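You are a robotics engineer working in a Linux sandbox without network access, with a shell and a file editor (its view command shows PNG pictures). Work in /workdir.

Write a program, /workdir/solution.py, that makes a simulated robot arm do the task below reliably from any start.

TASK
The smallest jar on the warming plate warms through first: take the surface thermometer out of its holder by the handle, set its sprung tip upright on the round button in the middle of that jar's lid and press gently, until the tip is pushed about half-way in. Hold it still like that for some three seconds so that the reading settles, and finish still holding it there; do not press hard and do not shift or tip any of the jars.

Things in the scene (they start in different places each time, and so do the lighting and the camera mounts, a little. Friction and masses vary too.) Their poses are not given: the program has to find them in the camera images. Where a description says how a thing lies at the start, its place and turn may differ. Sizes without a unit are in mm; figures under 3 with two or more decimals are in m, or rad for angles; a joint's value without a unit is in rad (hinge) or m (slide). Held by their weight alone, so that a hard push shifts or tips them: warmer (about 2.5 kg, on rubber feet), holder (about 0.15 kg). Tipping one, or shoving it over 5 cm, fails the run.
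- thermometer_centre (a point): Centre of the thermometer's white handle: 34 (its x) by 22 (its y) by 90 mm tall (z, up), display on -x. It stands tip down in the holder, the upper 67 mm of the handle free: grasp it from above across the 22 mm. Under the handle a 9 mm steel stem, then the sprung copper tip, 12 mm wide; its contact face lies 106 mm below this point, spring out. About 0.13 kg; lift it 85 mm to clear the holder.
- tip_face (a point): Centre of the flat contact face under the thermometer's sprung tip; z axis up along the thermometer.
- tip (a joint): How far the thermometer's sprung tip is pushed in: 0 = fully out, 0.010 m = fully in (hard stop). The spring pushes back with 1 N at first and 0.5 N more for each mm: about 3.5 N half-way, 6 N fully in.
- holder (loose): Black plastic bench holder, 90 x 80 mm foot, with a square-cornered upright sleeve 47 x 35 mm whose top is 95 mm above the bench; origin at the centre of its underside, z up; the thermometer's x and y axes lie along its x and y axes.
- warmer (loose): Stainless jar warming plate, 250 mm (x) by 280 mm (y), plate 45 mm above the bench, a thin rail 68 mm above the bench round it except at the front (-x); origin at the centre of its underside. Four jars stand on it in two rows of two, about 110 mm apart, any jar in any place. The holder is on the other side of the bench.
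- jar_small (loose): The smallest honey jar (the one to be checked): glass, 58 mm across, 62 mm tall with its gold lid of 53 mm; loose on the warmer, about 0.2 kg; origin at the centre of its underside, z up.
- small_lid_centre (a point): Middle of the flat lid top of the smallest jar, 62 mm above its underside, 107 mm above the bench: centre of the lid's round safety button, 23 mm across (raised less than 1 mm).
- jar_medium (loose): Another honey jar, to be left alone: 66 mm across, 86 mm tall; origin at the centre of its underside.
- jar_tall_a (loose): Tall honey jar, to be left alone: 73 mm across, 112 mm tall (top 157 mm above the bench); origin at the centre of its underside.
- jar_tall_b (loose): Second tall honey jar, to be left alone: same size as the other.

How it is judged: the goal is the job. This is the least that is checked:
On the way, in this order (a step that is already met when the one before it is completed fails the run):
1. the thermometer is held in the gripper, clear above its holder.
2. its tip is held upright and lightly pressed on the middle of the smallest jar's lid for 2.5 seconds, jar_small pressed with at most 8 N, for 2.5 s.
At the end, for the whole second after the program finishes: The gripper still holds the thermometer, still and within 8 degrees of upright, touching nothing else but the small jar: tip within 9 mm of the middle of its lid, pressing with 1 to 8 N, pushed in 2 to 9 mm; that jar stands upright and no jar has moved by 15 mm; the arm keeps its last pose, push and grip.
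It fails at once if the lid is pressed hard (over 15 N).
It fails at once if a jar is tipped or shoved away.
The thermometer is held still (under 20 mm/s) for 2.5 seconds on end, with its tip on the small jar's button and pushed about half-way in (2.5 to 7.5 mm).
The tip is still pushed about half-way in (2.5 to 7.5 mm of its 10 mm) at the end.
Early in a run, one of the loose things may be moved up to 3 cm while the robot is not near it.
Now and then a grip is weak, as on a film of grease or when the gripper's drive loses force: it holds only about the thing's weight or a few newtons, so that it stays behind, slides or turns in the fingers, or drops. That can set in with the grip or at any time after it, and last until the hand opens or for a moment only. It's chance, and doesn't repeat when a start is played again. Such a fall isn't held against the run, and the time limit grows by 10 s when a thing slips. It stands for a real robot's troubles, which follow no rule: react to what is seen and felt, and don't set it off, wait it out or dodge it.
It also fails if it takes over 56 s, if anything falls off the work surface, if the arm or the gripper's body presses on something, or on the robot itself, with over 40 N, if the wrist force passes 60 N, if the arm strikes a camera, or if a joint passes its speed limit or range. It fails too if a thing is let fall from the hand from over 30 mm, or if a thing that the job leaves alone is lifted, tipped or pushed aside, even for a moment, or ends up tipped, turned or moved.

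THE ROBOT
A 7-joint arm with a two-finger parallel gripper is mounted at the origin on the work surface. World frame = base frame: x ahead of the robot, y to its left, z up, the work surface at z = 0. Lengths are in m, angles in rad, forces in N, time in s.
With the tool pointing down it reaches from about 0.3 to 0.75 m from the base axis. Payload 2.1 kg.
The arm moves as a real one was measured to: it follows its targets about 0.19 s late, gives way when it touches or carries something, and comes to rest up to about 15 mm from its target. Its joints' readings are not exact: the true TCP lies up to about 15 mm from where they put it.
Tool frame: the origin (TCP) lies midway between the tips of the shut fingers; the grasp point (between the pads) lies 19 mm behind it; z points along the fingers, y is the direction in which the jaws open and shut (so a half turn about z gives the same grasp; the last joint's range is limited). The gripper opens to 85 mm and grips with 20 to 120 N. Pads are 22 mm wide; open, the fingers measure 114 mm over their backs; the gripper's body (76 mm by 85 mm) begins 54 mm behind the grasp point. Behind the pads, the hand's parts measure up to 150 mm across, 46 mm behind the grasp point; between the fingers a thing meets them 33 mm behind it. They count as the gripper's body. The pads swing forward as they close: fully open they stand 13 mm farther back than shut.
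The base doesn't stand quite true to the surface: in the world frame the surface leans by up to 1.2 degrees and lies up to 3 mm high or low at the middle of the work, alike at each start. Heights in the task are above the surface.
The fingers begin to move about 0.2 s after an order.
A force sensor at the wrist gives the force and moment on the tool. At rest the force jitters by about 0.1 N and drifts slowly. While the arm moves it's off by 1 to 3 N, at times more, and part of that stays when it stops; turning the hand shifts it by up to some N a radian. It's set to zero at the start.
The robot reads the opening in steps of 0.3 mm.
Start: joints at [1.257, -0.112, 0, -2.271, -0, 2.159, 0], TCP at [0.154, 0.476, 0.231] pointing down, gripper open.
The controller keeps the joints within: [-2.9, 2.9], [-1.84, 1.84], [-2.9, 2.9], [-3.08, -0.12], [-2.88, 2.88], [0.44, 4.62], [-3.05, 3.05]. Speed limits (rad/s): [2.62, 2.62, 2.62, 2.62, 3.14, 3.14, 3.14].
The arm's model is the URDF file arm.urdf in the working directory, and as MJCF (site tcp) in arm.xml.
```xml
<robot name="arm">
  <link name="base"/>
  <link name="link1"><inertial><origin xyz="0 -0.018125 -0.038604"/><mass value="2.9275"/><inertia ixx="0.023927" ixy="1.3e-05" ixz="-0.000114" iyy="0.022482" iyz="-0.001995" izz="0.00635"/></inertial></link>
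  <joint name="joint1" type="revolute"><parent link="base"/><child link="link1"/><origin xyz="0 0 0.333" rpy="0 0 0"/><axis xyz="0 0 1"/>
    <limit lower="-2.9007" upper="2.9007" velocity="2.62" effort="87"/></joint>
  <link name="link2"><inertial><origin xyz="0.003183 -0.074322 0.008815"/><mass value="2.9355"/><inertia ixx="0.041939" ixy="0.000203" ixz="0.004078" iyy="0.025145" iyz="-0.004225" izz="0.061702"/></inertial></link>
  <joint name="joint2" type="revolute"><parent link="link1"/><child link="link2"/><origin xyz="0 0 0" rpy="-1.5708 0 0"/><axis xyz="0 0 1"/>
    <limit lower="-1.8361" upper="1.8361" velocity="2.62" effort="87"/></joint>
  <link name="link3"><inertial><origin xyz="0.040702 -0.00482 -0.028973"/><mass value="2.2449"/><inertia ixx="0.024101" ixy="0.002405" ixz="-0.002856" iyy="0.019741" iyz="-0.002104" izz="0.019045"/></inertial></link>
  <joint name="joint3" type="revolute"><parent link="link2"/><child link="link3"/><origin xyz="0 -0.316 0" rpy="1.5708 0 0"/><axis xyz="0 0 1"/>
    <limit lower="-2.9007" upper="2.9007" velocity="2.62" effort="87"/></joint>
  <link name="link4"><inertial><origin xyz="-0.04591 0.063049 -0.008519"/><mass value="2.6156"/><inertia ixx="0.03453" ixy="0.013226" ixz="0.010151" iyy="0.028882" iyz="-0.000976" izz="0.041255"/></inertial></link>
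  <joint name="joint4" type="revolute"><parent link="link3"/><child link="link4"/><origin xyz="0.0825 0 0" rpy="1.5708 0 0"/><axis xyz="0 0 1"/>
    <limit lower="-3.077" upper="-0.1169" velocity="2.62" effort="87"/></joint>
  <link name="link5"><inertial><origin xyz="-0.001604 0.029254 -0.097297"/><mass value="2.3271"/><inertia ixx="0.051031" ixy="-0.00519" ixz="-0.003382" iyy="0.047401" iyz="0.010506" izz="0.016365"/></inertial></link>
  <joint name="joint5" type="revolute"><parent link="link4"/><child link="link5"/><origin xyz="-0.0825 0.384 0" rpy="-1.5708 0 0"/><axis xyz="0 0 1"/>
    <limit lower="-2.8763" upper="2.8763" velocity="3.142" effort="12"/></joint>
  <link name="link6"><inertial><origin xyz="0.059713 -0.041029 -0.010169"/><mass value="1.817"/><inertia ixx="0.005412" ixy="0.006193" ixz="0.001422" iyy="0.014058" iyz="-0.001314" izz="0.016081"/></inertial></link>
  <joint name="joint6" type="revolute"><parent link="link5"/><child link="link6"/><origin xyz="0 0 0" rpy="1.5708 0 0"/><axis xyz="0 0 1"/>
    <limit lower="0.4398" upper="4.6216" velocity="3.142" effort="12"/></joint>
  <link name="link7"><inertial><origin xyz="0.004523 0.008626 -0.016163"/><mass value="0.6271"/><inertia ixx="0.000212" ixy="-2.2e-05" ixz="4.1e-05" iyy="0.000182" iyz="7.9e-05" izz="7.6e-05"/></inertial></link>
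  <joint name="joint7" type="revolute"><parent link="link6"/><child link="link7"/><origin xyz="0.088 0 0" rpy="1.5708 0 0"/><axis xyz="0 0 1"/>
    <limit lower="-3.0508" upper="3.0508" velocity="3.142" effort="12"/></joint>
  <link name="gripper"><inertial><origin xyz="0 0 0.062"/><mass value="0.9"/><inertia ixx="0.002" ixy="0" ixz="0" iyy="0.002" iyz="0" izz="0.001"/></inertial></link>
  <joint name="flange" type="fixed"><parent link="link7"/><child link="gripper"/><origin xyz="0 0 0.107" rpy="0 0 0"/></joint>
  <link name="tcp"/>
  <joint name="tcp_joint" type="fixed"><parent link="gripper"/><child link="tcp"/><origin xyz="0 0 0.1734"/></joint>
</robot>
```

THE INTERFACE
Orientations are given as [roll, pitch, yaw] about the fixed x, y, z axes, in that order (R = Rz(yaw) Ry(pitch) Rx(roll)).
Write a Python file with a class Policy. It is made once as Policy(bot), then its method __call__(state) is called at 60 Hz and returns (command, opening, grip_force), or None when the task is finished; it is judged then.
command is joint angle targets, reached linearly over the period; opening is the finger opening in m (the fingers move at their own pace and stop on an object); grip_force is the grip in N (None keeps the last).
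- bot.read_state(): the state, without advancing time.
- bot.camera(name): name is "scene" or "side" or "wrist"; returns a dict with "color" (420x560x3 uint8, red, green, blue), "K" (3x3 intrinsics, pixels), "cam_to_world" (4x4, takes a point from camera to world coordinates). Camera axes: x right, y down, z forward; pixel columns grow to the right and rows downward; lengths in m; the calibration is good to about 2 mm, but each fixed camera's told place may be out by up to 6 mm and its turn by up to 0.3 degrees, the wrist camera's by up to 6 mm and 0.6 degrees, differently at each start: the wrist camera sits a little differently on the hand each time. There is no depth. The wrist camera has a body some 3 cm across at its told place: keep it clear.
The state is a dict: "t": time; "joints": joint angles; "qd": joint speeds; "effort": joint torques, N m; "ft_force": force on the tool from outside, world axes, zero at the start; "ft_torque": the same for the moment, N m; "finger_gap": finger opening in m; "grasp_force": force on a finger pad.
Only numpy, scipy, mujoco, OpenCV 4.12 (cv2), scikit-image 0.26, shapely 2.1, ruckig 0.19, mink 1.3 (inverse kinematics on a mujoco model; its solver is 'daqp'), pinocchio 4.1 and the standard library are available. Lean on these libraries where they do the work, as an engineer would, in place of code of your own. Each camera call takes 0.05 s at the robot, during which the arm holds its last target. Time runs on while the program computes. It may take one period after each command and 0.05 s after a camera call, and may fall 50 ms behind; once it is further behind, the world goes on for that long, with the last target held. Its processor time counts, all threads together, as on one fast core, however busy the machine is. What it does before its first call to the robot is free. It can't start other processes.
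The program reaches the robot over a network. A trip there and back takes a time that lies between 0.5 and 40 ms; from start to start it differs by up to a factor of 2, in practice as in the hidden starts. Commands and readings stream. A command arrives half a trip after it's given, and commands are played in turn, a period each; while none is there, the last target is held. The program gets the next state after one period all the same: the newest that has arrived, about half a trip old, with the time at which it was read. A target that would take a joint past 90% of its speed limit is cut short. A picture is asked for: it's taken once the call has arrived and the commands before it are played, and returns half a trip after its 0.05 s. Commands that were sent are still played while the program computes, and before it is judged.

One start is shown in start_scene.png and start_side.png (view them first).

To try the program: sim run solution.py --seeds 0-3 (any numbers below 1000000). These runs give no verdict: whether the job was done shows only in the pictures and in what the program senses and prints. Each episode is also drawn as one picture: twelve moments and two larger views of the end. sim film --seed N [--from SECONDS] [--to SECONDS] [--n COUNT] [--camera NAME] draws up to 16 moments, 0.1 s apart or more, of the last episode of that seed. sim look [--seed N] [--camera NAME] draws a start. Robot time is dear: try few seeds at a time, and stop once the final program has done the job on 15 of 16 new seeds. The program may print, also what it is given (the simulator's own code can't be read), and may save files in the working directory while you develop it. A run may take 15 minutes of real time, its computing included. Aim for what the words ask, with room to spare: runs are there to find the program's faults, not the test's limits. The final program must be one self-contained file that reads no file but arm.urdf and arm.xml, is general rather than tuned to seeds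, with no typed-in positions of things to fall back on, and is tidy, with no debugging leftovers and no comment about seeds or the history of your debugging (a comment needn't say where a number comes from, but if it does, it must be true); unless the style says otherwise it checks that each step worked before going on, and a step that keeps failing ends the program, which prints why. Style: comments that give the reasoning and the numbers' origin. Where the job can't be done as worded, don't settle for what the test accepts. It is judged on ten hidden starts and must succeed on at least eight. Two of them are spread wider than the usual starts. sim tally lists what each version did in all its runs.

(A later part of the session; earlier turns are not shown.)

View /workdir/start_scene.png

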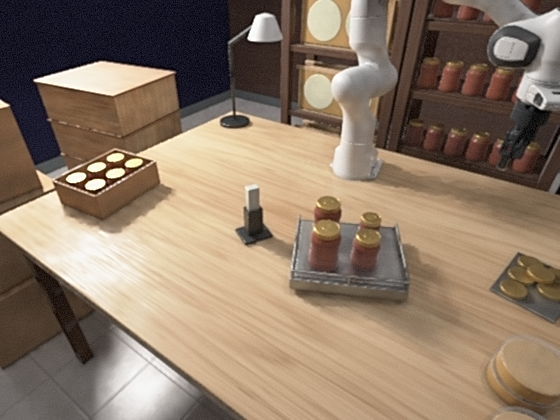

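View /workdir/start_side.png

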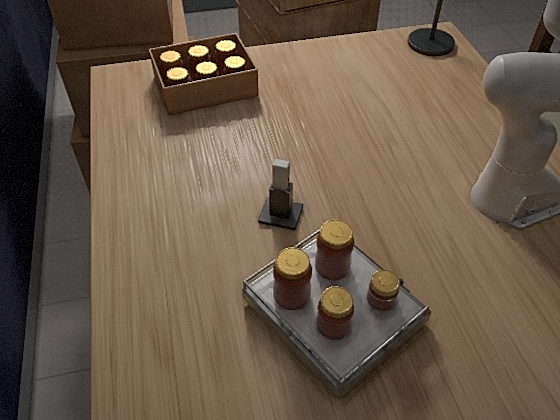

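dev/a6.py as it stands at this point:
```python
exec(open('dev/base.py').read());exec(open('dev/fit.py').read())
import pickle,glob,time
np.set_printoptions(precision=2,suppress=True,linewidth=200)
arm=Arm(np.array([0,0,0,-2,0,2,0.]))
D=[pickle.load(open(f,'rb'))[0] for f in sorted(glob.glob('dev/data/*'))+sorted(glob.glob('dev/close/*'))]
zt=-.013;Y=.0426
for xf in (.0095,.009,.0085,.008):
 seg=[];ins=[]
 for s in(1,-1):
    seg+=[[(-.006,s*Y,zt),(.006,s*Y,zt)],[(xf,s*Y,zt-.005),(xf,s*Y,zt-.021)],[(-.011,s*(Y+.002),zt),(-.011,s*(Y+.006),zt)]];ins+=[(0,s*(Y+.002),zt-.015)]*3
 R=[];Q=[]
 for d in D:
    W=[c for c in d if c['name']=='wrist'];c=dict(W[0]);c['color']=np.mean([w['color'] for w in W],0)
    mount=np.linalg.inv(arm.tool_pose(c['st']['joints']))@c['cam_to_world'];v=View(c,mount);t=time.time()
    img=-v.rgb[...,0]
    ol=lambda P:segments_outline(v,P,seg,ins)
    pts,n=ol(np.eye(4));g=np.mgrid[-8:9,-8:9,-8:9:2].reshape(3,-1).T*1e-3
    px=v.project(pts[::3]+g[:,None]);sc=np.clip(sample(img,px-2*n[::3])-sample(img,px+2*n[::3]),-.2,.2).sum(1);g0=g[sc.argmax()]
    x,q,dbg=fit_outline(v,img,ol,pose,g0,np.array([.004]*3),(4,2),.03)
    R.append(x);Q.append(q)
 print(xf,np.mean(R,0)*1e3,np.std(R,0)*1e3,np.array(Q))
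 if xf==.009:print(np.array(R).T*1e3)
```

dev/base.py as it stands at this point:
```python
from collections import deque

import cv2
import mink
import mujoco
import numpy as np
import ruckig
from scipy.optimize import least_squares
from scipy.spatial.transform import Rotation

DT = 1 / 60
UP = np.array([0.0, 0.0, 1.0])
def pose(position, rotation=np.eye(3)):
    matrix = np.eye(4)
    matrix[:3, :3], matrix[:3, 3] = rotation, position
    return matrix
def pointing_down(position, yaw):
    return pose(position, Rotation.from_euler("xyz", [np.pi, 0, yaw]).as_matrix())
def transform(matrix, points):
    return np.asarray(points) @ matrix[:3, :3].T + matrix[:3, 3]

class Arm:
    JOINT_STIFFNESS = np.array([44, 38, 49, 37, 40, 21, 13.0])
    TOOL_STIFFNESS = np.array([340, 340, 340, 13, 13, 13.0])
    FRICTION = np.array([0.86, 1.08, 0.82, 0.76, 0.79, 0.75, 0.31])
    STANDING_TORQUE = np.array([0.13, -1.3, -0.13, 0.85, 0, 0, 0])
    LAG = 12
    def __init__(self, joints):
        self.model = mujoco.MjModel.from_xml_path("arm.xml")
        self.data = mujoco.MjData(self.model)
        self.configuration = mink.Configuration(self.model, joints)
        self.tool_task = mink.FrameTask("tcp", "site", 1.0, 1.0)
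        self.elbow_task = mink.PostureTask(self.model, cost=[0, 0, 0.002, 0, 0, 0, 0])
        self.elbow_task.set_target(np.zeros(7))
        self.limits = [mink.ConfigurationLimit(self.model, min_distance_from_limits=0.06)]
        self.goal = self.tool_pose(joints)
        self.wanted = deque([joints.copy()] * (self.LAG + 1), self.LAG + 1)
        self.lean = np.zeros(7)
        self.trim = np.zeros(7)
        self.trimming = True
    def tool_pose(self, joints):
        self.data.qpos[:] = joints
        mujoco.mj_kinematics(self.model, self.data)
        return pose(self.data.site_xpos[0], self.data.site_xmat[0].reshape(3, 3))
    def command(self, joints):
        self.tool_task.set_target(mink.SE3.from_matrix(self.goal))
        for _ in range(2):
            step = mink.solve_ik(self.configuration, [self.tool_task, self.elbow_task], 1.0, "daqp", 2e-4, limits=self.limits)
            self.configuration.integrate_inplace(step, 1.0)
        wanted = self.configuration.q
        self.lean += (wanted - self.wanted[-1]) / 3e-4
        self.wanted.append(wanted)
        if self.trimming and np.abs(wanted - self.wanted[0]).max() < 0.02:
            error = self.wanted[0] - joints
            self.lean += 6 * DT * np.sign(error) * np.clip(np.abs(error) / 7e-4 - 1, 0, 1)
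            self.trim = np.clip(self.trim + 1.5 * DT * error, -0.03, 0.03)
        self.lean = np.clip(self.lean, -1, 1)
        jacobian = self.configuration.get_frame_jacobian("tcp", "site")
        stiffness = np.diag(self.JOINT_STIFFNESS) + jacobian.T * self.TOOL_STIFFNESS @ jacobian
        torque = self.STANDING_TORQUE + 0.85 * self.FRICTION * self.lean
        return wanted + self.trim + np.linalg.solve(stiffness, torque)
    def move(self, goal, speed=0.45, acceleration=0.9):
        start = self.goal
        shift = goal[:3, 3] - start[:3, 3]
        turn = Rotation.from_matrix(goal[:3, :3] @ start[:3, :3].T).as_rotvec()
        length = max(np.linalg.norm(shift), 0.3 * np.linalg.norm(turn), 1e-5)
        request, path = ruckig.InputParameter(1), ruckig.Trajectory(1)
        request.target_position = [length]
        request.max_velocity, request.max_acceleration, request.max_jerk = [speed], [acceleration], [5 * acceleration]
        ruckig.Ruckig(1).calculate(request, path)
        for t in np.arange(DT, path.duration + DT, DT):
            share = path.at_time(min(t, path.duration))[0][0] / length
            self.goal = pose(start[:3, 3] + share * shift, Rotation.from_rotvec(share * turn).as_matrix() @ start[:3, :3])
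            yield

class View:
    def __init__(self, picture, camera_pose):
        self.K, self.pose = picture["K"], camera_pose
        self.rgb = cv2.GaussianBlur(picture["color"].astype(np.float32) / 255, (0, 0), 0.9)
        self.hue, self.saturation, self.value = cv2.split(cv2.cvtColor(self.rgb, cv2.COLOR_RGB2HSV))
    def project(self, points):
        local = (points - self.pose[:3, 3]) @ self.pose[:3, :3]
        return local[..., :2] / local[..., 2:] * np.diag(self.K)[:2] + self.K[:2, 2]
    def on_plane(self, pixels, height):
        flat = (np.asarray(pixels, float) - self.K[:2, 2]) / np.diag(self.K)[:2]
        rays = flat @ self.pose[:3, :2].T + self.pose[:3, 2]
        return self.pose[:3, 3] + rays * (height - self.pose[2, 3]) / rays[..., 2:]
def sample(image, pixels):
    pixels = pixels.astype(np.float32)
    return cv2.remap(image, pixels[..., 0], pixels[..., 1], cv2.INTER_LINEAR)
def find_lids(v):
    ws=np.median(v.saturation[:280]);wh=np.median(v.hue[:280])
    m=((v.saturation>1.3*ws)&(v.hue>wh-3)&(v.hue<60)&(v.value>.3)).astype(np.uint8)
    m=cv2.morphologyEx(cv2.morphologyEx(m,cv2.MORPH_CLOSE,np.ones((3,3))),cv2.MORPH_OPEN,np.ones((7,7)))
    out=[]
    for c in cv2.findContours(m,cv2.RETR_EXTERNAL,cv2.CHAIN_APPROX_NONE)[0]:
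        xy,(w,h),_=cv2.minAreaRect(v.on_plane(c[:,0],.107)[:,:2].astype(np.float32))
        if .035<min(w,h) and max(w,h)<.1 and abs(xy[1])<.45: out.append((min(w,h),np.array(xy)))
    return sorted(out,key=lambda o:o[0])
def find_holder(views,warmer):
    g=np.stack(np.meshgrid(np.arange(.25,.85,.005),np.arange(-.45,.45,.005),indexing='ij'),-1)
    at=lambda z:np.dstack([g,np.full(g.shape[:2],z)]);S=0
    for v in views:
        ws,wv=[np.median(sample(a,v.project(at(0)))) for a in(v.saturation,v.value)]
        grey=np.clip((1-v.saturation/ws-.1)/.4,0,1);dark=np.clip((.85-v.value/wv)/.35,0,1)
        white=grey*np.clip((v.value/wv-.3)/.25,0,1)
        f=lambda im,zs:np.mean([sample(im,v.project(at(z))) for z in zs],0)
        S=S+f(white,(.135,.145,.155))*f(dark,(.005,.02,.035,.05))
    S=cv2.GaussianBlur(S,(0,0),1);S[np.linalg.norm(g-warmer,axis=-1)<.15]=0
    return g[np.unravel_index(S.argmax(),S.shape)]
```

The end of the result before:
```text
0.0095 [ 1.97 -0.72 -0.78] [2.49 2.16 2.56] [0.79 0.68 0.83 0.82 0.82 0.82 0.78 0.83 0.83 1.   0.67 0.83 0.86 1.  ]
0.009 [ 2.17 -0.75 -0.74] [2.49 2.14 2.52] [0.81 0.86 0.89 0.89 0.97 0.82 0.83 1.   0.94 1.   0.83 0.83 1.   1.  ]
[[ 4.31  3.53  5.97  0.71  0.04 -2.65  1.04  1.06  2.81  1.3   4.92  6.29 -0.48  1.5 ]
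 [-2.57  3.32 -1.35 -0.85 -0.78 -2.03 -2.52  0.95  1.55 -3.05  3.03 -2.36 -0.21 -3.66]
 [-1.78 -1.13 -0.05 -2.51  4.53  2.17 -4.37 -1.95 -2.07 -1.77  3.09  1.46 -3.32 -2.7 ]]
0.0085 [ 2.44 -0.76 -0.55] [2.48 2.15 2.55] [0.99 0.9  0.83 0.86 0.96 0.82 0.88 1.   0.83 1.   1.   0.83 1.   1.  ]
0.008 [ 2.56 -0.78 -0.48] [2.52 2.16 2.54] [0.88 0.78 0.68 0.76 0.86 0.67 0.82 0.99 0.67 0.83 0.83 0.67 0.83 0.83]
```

```bash
cd /workdir; cat >> dev/fit.py <<'E'

def upright(v):
    return pose(v[:3], Rotation.from_euler("z", v[3]).as_matrix())
def corners(x, y, z):
    return np.array([[x, y, z], [-x, y, z], [-x, -y, z], [x, -y, z]])
def rectify(view, image, centre, height, half, cell):
    steps = np.arange(-half, half + cell / 2, cell)
    x, y = np.meshgrid(centre[0] + steps, centre[1] + steps, indexing="ij")
    return sample(image, view.project(np.dstack([x, y, np.full_like(x, height)])))
def search_holder(view, near):
    cell, span = 0.002, 0.06
    foot = rectify(view, -np.log(view.rgb[..., 0] + 0.05), near, 0.008, span + 0.07, cell)
    top = rectify(view, view.rgb[..., 2].copy(), near, 0.162, span + 0.03, cell)
    best = (-1,)
    for yaw in np.radians(np.arange(-90, 90, 5)):
        score = 0
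        for image, half, size, band in ((foot, 0.07, (0.045, 0.04), 0.008), (top, 0.03, (0.017, 0.011), 0.006)):
            steps = np.arange(-half, half + cell / 2, cell)
            x, y = np.meshgrid(steps, steps, indexing="ij")
            out = np.maximum(abs(x * np.cos(yaw) + y * np.sin(yaw)) - size[0], abs(y * np.cos(yaw) - x * np.sin(yaw)) - size[1])
            inner, outer = (-band < out) & (out < 0), (0 < out) & (out < band)
            template = (inner / inner.sum() - outer / outer.sum()).astype(np.float32)
            score = score + np.maximum(cv2.matchTemplate(image, template, cv2.TM_CCORR), 0) ** .5
        cellidx = np.unravel_index(score.argmax(), score.shape)
        if score.max() > best[0]: best = (score.max(), np.r_[near[:2] + np.array(cellidx) * cell - span, 0.162, yaw])
    return best
def handle_outline(view, placed, r=0.002):
    box = np.vstack([corners(0.017 - r, 0.011 - r, -r), corners(0.017 - r, 0.011 - r, -0.06)])
    hull = cv2.convexHull(view.project(transform(placed, box)).astype(np.float32), returnPoints=False)[:, 0]
    pairs = [(box[i], box[j]) for i, j in zip(hull, np.roll(hull, 1)) if min(i, j) < 4]
    points, normals = segments_outline(view, placed, pairs, [0, 0, -0.03])
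    return points + r * normals @ view.pose[:3, :2].T @ placed[:3, :3], normals
E
cat > dev/a7.py <<'E'
exec(open('dev/base.py').read());exec(open('dev/fit.py').read())
import pickle,glob,time
np.set_printoptions(precision=1,suppress=True,linewidth=200)
D=[pickle.load(open(f,'rb'))[0] for f in sorted(glob.glob('dev/close/*'))]
ims=[]
for i,sh in((0,(3.6,3.03,3.1)),(2,(-1.6,-.2,-3.3)),(3,(.4,-3.66,-2.7))):
  for c in D[i][4:]:
    mount=np.linalg.inv(c['tool'])@c['cam_to_world'];v=View(c,c['tool']@pose(-np.array(sh)*1e-3)@mount);t=time.time()
    s,x0=search_holder(v,c['tool'][:2,3]);t1=time.time()
    for r in(.001,.003,.002):
      x,q,dbg=fit_outline(v,v.rgb[...,2].copy(),lambda P:handle_outline(v,P,r),upright,x0,np.array([.005,.005,.008,.1]),(6,3,2))
      print('   r',r,x*[1e3,1e3,1e3,57.3],q)
    f=corners(.045,.04,-.154);seg=[(.9*a+.1*b,.1*a+.9*b) for a,b in zip(f,np.roll(f,1,0))]
    x2,q2,dbg2=fit_outline(v,-v.rgb[...,0],lambda P:segments_outline(v,P,seg,[0,0,-.154]),upright,x0,np.array([.005,.005,.008,.1]),(6,3,2))
    print(round(s,2),x0*[1e3,1e3,1e3,57.3],x2*[1e3,1e3,1e3,57.3],round(q2,2),round(t1-t,3),round(time.time()-t1,3))
    big=cv2.resize(c['color'][...,::-1],None,fx=4,fy=4,interpolation=cv2.INTER_CUBIC)
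    for u in np.vstack([dbg[0],dbg2[0]]):cv2.circle(big,tuple(((u+.5)*4).astype(int)),2,(0,255,0),-1)
    ims.append(big[380:1340,900:1600])
cv2.imwrite('m.png',np.vstack([np.hstack(ims[0::2]),np.hstack(ims[1::2])]))
E
python dev/a7.py
```

View /workdir/m.png

```text
   r 0.001 [ 504.2 -300.2  160.8  -10.1] 0.8125
   r 0.003 [ 502.1 -300.8  167.2  -10.1] 0.8333333333333334
   r 0.002 [ 502.9 -300.6  164.5   -9.8] 0.8541666666666666
1.22 [ 501.7 -302.8  162.   -10. ] [ 499.1 -304.2  169.6   -9.1] 0.65 0.103 0.186
   r 0.001 [ 505.  -298.4  161.9   -9.2] 0.6875
   r 0.003 [ 501.9 -299.2  168.5   -9.1] 0.7083333333333334
   r 0.002 [ 503.6 -298.7  165.    -9.2] 0.75
1.09 [ 502.5 -302.6  162.    -5. ] [ 499.1 -302.9  169.4   -9. ] 0.69 0.089 0.166
   r 0.001 [454.7 262.5 156.4 -37.6] 0.9166666666666666
   r 0.003 [452.2 261.8 164.5 -38.1] 0.9166666666666666
   r 0.002 [453.3 262.1 160.8 -38. ] 0.8958333333333334
1.14 [453.5 261.4 162.  -35. ] [454.  260.9 167.9 -36.3] 0.75 0.086 0.18
   r 0.001 [453.6 263.4 158.6 -37.8] 0.8333333333333334
   r 0.003 [450.7 262.7 165.7 -37.9] 0.8125
   r 0.002 [452.2 263.  162.2 -37.7] 0.7916666666666666
1.11 [451.7 261.6 162.  -40. ] [452.7 261.9 167.7 -36.3] 0.69 0.071 0.147
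   r 0.001 [603.9  82.5 156.2 -30.4] 0.875
   r 0.003 [600.4  81.3 165.4 -31.2] 0.875
   r 0.002 [602.5  81.9 160.3 -30.9] 0.875
1.1 [600.8  81.5 162.  -30. ] [600.8  80.  169.9 -30.1] 0.73 0.107 0.211
   r 0.001 [603.1  83.1 159.2 -30.9] 0.7916666666666666
   r 0.003 [598.6  81.7 167.6 -31.1] 0.7708333333333334
   r 0.002 [600.1  82.2 164.4 -31. ] 0.75
1.02 [600.1  82.6 162.  -30. ] [600.1  80.7 169.3 -30.1] 0.73 0.078 0.139
```

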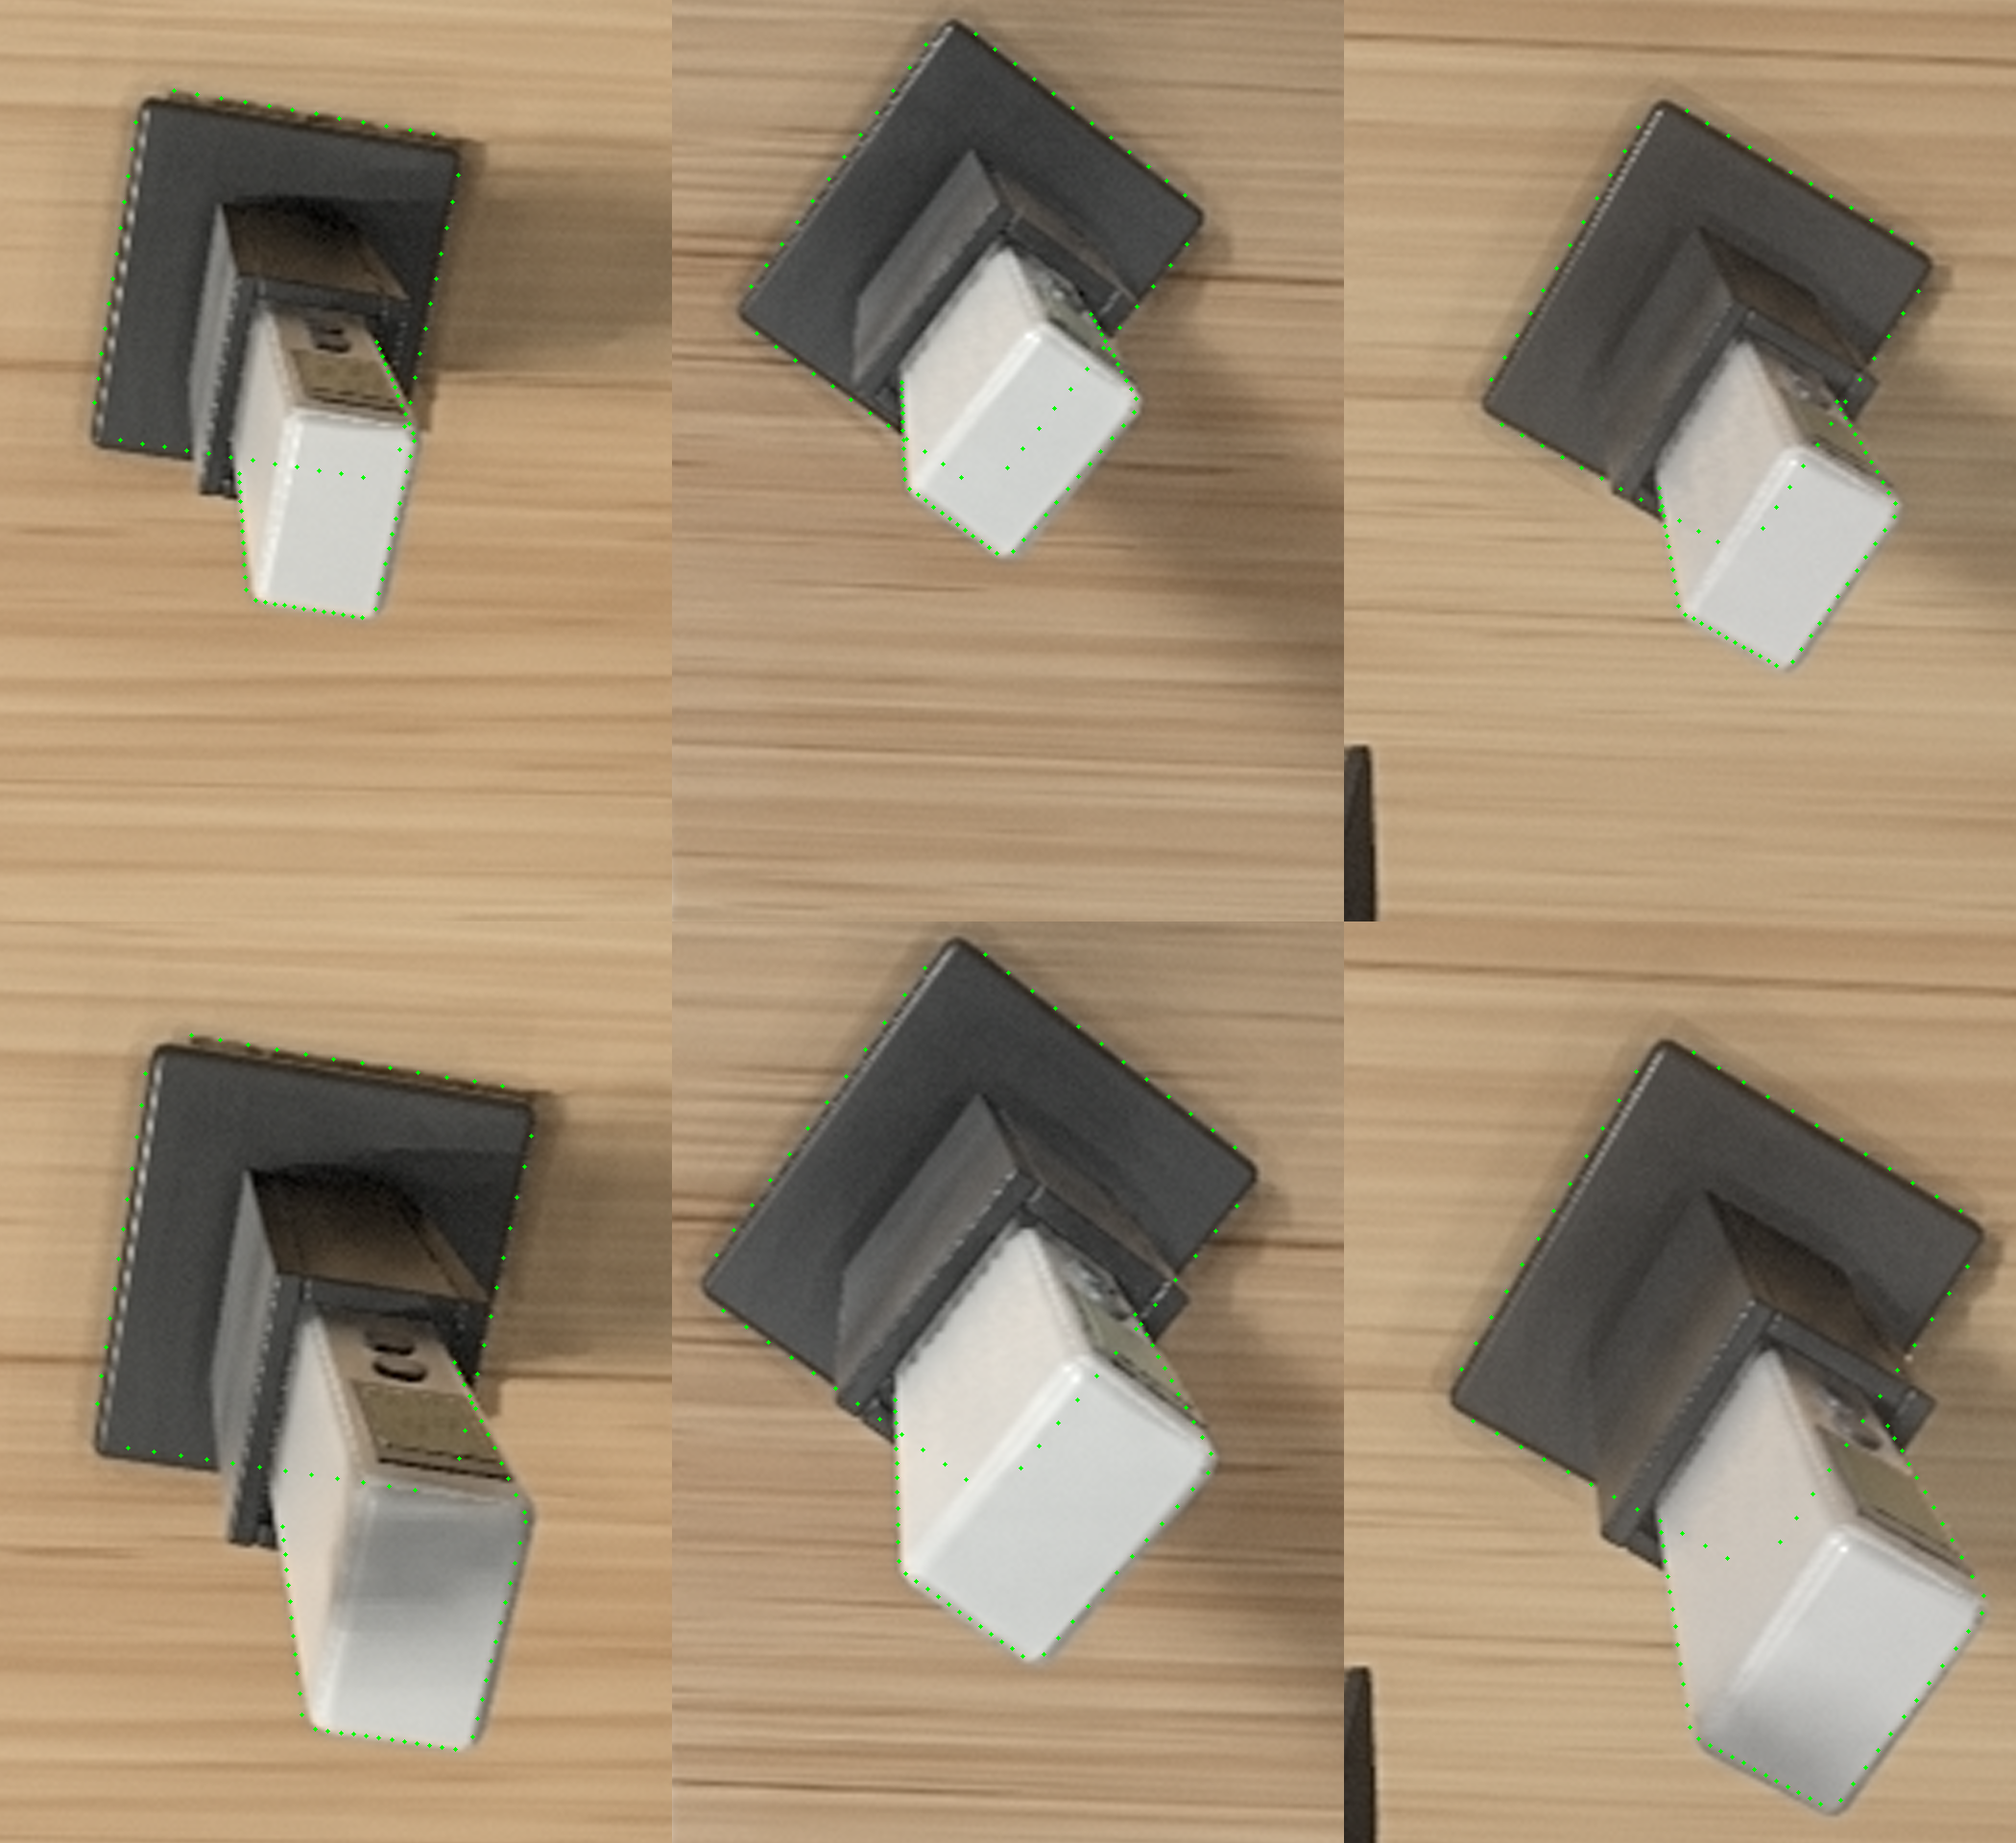

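```bash
cd /workdir; sed -i 's/cost=\[0, 0, 0.002, 0, 0, 0, 0\]/cost=[0, 0, 1, 0, 0, 0, 0]/' dev/base.py
python - <<'E'
s=open('dev/base.py').read()
s=s.replace("S=S+f(white,(.135,.145,.155))*f(dark,(.005,.02,.035,.05))","""a=np.arange(12)*np.pi/6;ring=np.mean([sample(1-grey,v.project(at(0)+[.08*np.cos(t),.08*np.sin(t),0])) for t in a],0)
        S=S+f(white,(.135,.145,.155))*f(dark,(.005,.02,.035,.05))*ring**2""")
s=s.replace("    return g[np.unravel","    i=np.unravel_index(S.argmax(),S.shape);print(S.max(),S[np.linalg.norm(g-g[i],axis=-1)>.06].max())\n    return g[np.unravel")
open('dev/base.py','w').write(s)
E
cat dev/base.py - > dev/a8.py <<'E'
import pickle,glob,time
for f in sorted(glob.glob('dev/data/*'))+sorted(glob.glob('dev/close/*')):
    d=pickle.load(open(f,'rb'))[0];V=[View(c,c['cam_to_world']) for c in (d[0],d[1],d[3 if 'data' in f else 2])];t=time.time();print(find_holder(V,[5,5]),time.time()-t)
E
python dev/a8.py | paste - -
cat dev/base.py dev/fit.py - > dev/p4.py <<'E'
import pickle,os
np.set_printoptions(precision=4,suppress=True,linewidth=200)
class Policy:
    def __init__(s,bot):
        s.bot=bot;s.st=bot.read_state();s.arm=Arm(s.st['joints']);s.g=s.run();s.pics=[];s.log=[];s.op=.085;s.shift=np.zeros(3)
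    def snap(s,n):
        c=s.bot.camera(n);c['name']=n;c['st']=s.bot.read_state();c['tool']=T=s.arm.tool_pose(c['st']['joints']);c['shift']=s.shift;s.pics.append(c)
        return View(c,T@pose(-s.shift)@np.linalg.inv(T)@c['cam_to_world'] if n=='wrist' else c['cam_to_world'])
    def go(s,p,yaw,n=30,**k):
        yield from s.arm.move(pointing_down(p,yaw),**k)
        for i in range(n):yield
        print(round(s.st['t'],2),1e3*(s.arm.tool_pose(s.st['joints'])[:3,3]-p),s.st['ft_force'],s.st['finger_gap'],s.st['grasp_force'])
    def cal(s):
        zt=-.013;Y=.0426;xf=.00975;seg=[];ins=[]
        for k in(1,-1):
            seg+=[[(-.005,k*Y,zt),(.007,k*Y,zt)],[(xf,k*Y,zt-.005),(xf,k*Y,zt-.021)],[(-xf,k*(Y+.002),zt),(-xf,k*(Y+.006),zt)]];ins+=[(0,k*(Y+.002),zt-.015)]*3
        W=[c for c in s.pics if c['name']=='wrist'];c=dict(W[0]);c['color']=np.mean([w['color'] for w in W],0)
        v=View(c,np.linalg.inv(c['tool'])@c['cam_to_world']);img=-v.rgb[...,0];ol=lambda P:segments_outline(v,P,seg,ins)
        pts,n=ol(np.eye(4));g=np.mgrid[-8:9,-8:9,-8:9:2].reshape(3,-1).T*1e-3
        px=v.project(pts[::3]+g[:,None]);sc=np.clip(sample(img,px-2*n[::3])-sample(img,px+2*n[::3]),-.2,.2).sum(1)
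        s.shift,q,_=fit_outline(v,img,ol,pose,g[sc.argmax()],np.array([.004]*3),(4,2),.03);print('cal',s.shift,q)
    def run(s):
        V=[s.snap('scene'),s.snap('side')]
        yield from s.go([.46,0,.56],0,15)
        V.append(s.snap('wrist'));L=find_lids(V[2]);w=np.mean([l[1] for l in L],0)
        h=find_holder(V,w)
        yield from s.go([w[0]-.04,w[1],.42],0,15)
        L=find_lids(s.snap('wrist'));print(L);lid=L[0][1]
        yield from s.go([*h,.26],0,20);s.snap('wrist');s.cal();v=s.snap('wrist')
        x=search_holder(v,h)[1]
        for i in range(2):
            x,q,dbg=fit_outline(v,v.rgb[...,2].copy(),lambda P:handle_outline(v,P),upright,x,np.array([.005,.005,.008,.1]),(6,3,2));print(x,q)
            if i==0:
                yield from s.go(x[:3]+.025*UP,x[3]);v=s.snap('wrist')
        yaw=x[3]
        yield from s.go(x[:3]-.044*UP,yaw,speed=.12);s.snap('wrist')
        s.op=0.
        for i in range(70):yield
        s.snap('wrist');print(s.st)
        yield from s.go([*x[:2],.30],yaw,speed=.15,acceleration=.4);s.snap('wrist');s.snap('side');s.snap('scene')
        yield from s.go([*lid,.30],0,speed=.25,acceleration=.4);s.snap('wrist')
        yield from s.go([*lid,.234],0,60,speed=.1,acceleration=.4);s.snap('wrist')
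        for i in range(20):yield
        f0=np.mean([l[1]['ft_force'][2] for l in s.log[-15:]])
        while np.mean([l[1]['ft_force'][2] for l in s.log[-4:]])-f0<3 and s.arm.goal[2,3]>.18:
            s.arm.goal=pose(-.007*DT*UP)@s.arm.goal;yield
        s.arm.trimming=False
        for i in range(60):yield
        s.snap('wrist');s.snap('side');s.snap('scene');print(s.st['ft_force'],f0)
        pickle.dump((s.pics,s.log),open('dev/full/c%02d.pkl'%len(os.listdir('dev/full')),'wb'))
    def __call__(s,st):
        s.st=st
        try: next(s.g)
        except StopIteration: return None
        q=s.arm.command(st['joints']);s.log.append((q,st,s.arm.goal))
        return q,s.op,60
E
mkdir -p dev/full; for s in 11 14; do sim run dev/p4.py --seeds $s; done
python -c "
import cv2,numpy as np,pickle
D=[pickle.load(open('dev/full/c%02d.pkl'%i,'rb'))[0] for i in range(2)]
W=[[c['color'][...,::-1] for c in d if c['name']=='wrist'][-6:] for d in D]
cv2.imwrite('m.png',np.vstack([np.hstack(w[i:i+3]) for w in W for i in (0,3)]))"
```

View /workdir/m.png

```text
2.0957203 0.9449668	[ 0.575 -0.19 ] 0.12615633010864258
1.6876626 0.84190184	[0.575 0.295] 0.13063263893127441
1.9531215 0.69198114	[ 0.6  -0.19] 0.12000417709350586
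2.3735712 1.0411364	[0.45  0.165] 0.11779451370239258
1.7765195 0.85199684	[ 0.5 -0.1] 0.13232779502868652
2.4187768 0.92424506	[0.5   0.135] 0.13343405723571777
2.1612754 0.74398845	[ 0.585 -0.175] 0.12572193145751953
1.8488991 0.87891936	[0.6  0.11] 0.12046027183532715
2.0244677 1.0080204	[ 0.485 -0.24 ] 0.12925148010253906
2.2722642 1.246643	[0.495 0.04 ] 0.12540221214294434
2.4192412 0.7665915	[ 0.495 -0.305] 0.12151026725769043
1.2611959 0.69642544	[ 0.51  -0.235] 0.11908698081970215
2.4543386 1.2324995	[0.455 0.265] 0.11857151985168457
2.4506223 1.0121721	[0.59 0.08] 0.1224057674407959
seed 11: ran (26.5 s, 0.08 s of it while the program computed)
  peaks (forces smoothed over 0.04 s; joint_speed as a share of its limit): {'wrist_N': 3.2, 'joint_speed': 0.39}
  printed:
    2.57 [ 1.3685 -3.5547 -2.9268] [-0.4049  0.1021  0.084 ] 0.085039 0.0
    1.3290428 0.65451276
    4.38 [-0.5836  2.674  -1.417 ] [-0.1631  0.2962  0.0423] 0.085039 0.0
    [(0.04609019309282303, array([0.5298, 0.302 ])), (0.056814804673194885, array([0.5009, 0.1925])), (0.06474361568689346, array([0.4403, 0.3524])), (0.06686820089817047, array([0.3894, 0.2428]))]
    6.72 [ 1.5022 -2.0332  0.1986] [-0.1433  0.6143 -0.5124] 0.085039 0.0
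    cal [ 0.0053 -0.0011  0.0023] 0.8333333333333334
    [ 0.515  -0.233   0.1615 -0.4369] 0.8541666666666666
    8.38 [ 2.663  -0.3047  0.8315] [-0.6518  0.3749  0.279 ] 0.085039 0.0
    [ 0.5164 -0.2336  0.163  -0.4702] 0.7083333333333334
    9.87 [ 0.0639 -0.2403 -0.7533] [-0.4816  0.7509  0.4764] 0.085039 0.0
    {'t': 11.1167, 'joints': array([-0.425 ,  0.2357, -0.0001, -2.1426,  0.0004,  2.3821,  0.0476]), 'qd': array([ 0.0003,  0.0001, -0.0009, -0.0014, -0.0016,  0.0008, -0.0002]), 'effort': array([  1.3193, -36.7867,  -0.4339,  20.2505,   1.2891,   2.7393,  -0.2781]), 'ft_force': array([-0.0679,  0.084 ,  0.9024]), 'ft_torque': array([-0.1187, -0.1021,  0.0061]), 'grasp_force': 58.87921214103699, 'finger_gap': 0.021329}
    13.48 [-1.9857  1.1169 -2.0443] [-0.4929  0.3647 -1.2732] 0.021329 58.757901191711426
    17.22 [0.0807 1.6279 0.0189] [-0.5407  0.0293 -1.0209] 0.021329 58.655043840408325
    19.42 [0.4653 0.4986 1.0624] [-0.4566  0.6264 -1.2113] 0.021329 58.65121364593506
    [-0.8657  0.0917  2.5719] -1.1606444084729612
seed 11 drawn, picture: /workdir/pics/film_18_11.png
1 run
seed 14: ran (24.58 s, 0.06 s of it while the program computed)
  peaks (forces smoothed over 0.04 s; joint_speed as a share of its limit): {'wrist_N': 2.59, 'joint_speed': 0.39}
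  printed:
    2.55 [ 1.4124 -3.0727 -2.7431] [ 0.3723  0.1681 -0.3137] 0.085039 0.0
    1.8738377 0.95230305
    4.34 [ 0.4287 -0.6759 -2.1522] [ 0.2507  0.4563 -0.7085] 0.085039 0.0
    [(0.04797821864485741, array([ 0.4621, -0.2223])), (0.05756344646215439, array([ 0.4319, -0.3113])), (0.06828630715608597, array([ 0.5533, -0.3302])), (0.06996080279350281, array([ 0.5921, -0.2054]))]
    6.51 [1.1582 2.3698 1.5784] [ 0.1339  0.1313 -0.0825] 0.085039 0.0
    cal [ 0.0032 -0.0008  0.0001] 1.0
    [0.6892 0.1178 0.1632 0.2992] 0.8
    8.02 [ 1.484  -0.3675  0.0505] [0.1348 0.7132 0.2518] 0.085039 0.0
    [0.687  0.1192 0.1652 0.2632] 0.8541666666666666
    9.48 [ 1.7164  0.9557 -0.087 ] [-0.1321  0.3319  0.1505] 0.085039 0.0
    {'t': 10.7167, 'joints': array([ 0.1712,  0.5948,  0.0012, -1.5684, -0.0005,  2.1664, -0.0913]), 'qd': array([-0.0013,  0.0013, -0.0001, -0.0003, -0.001 ,  0.0011,  0.0013]), 'effort': array([  1.174 , -50.7029,  -0.1908,  22.3152,   0.0659,   2.8942,   0.3248]), 'ft_force': array([0.5095, 0.3275, 0.5956]), 'ft_torque': array([ 0.0697, -0.2038, -0.011 ]), 'grasp_force': 58.68220925331116, 'finger_gap': 0.021329}
    13.07 [-2.7393 -0.5189 -2.8495] [-0.1405  0.5323 -1.9497] 0.021329 58.6158013343811
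    16.25 [ 1.2192  2.2396 -0.2317] [-0.1393  0.1901 -1.5104] 0.021329 58.46553146839142
    18.43 [ 0.4877 -0.2514  1.846 ] [-0.0462  0.0411 -1.7443] 0.021329 58.44237148761749
    [-0.5992  0.4534  2.1003] -1.6897864364148738
seed 14 drawn, picture: /workdir/pics/film_19_14.png
1 run
```

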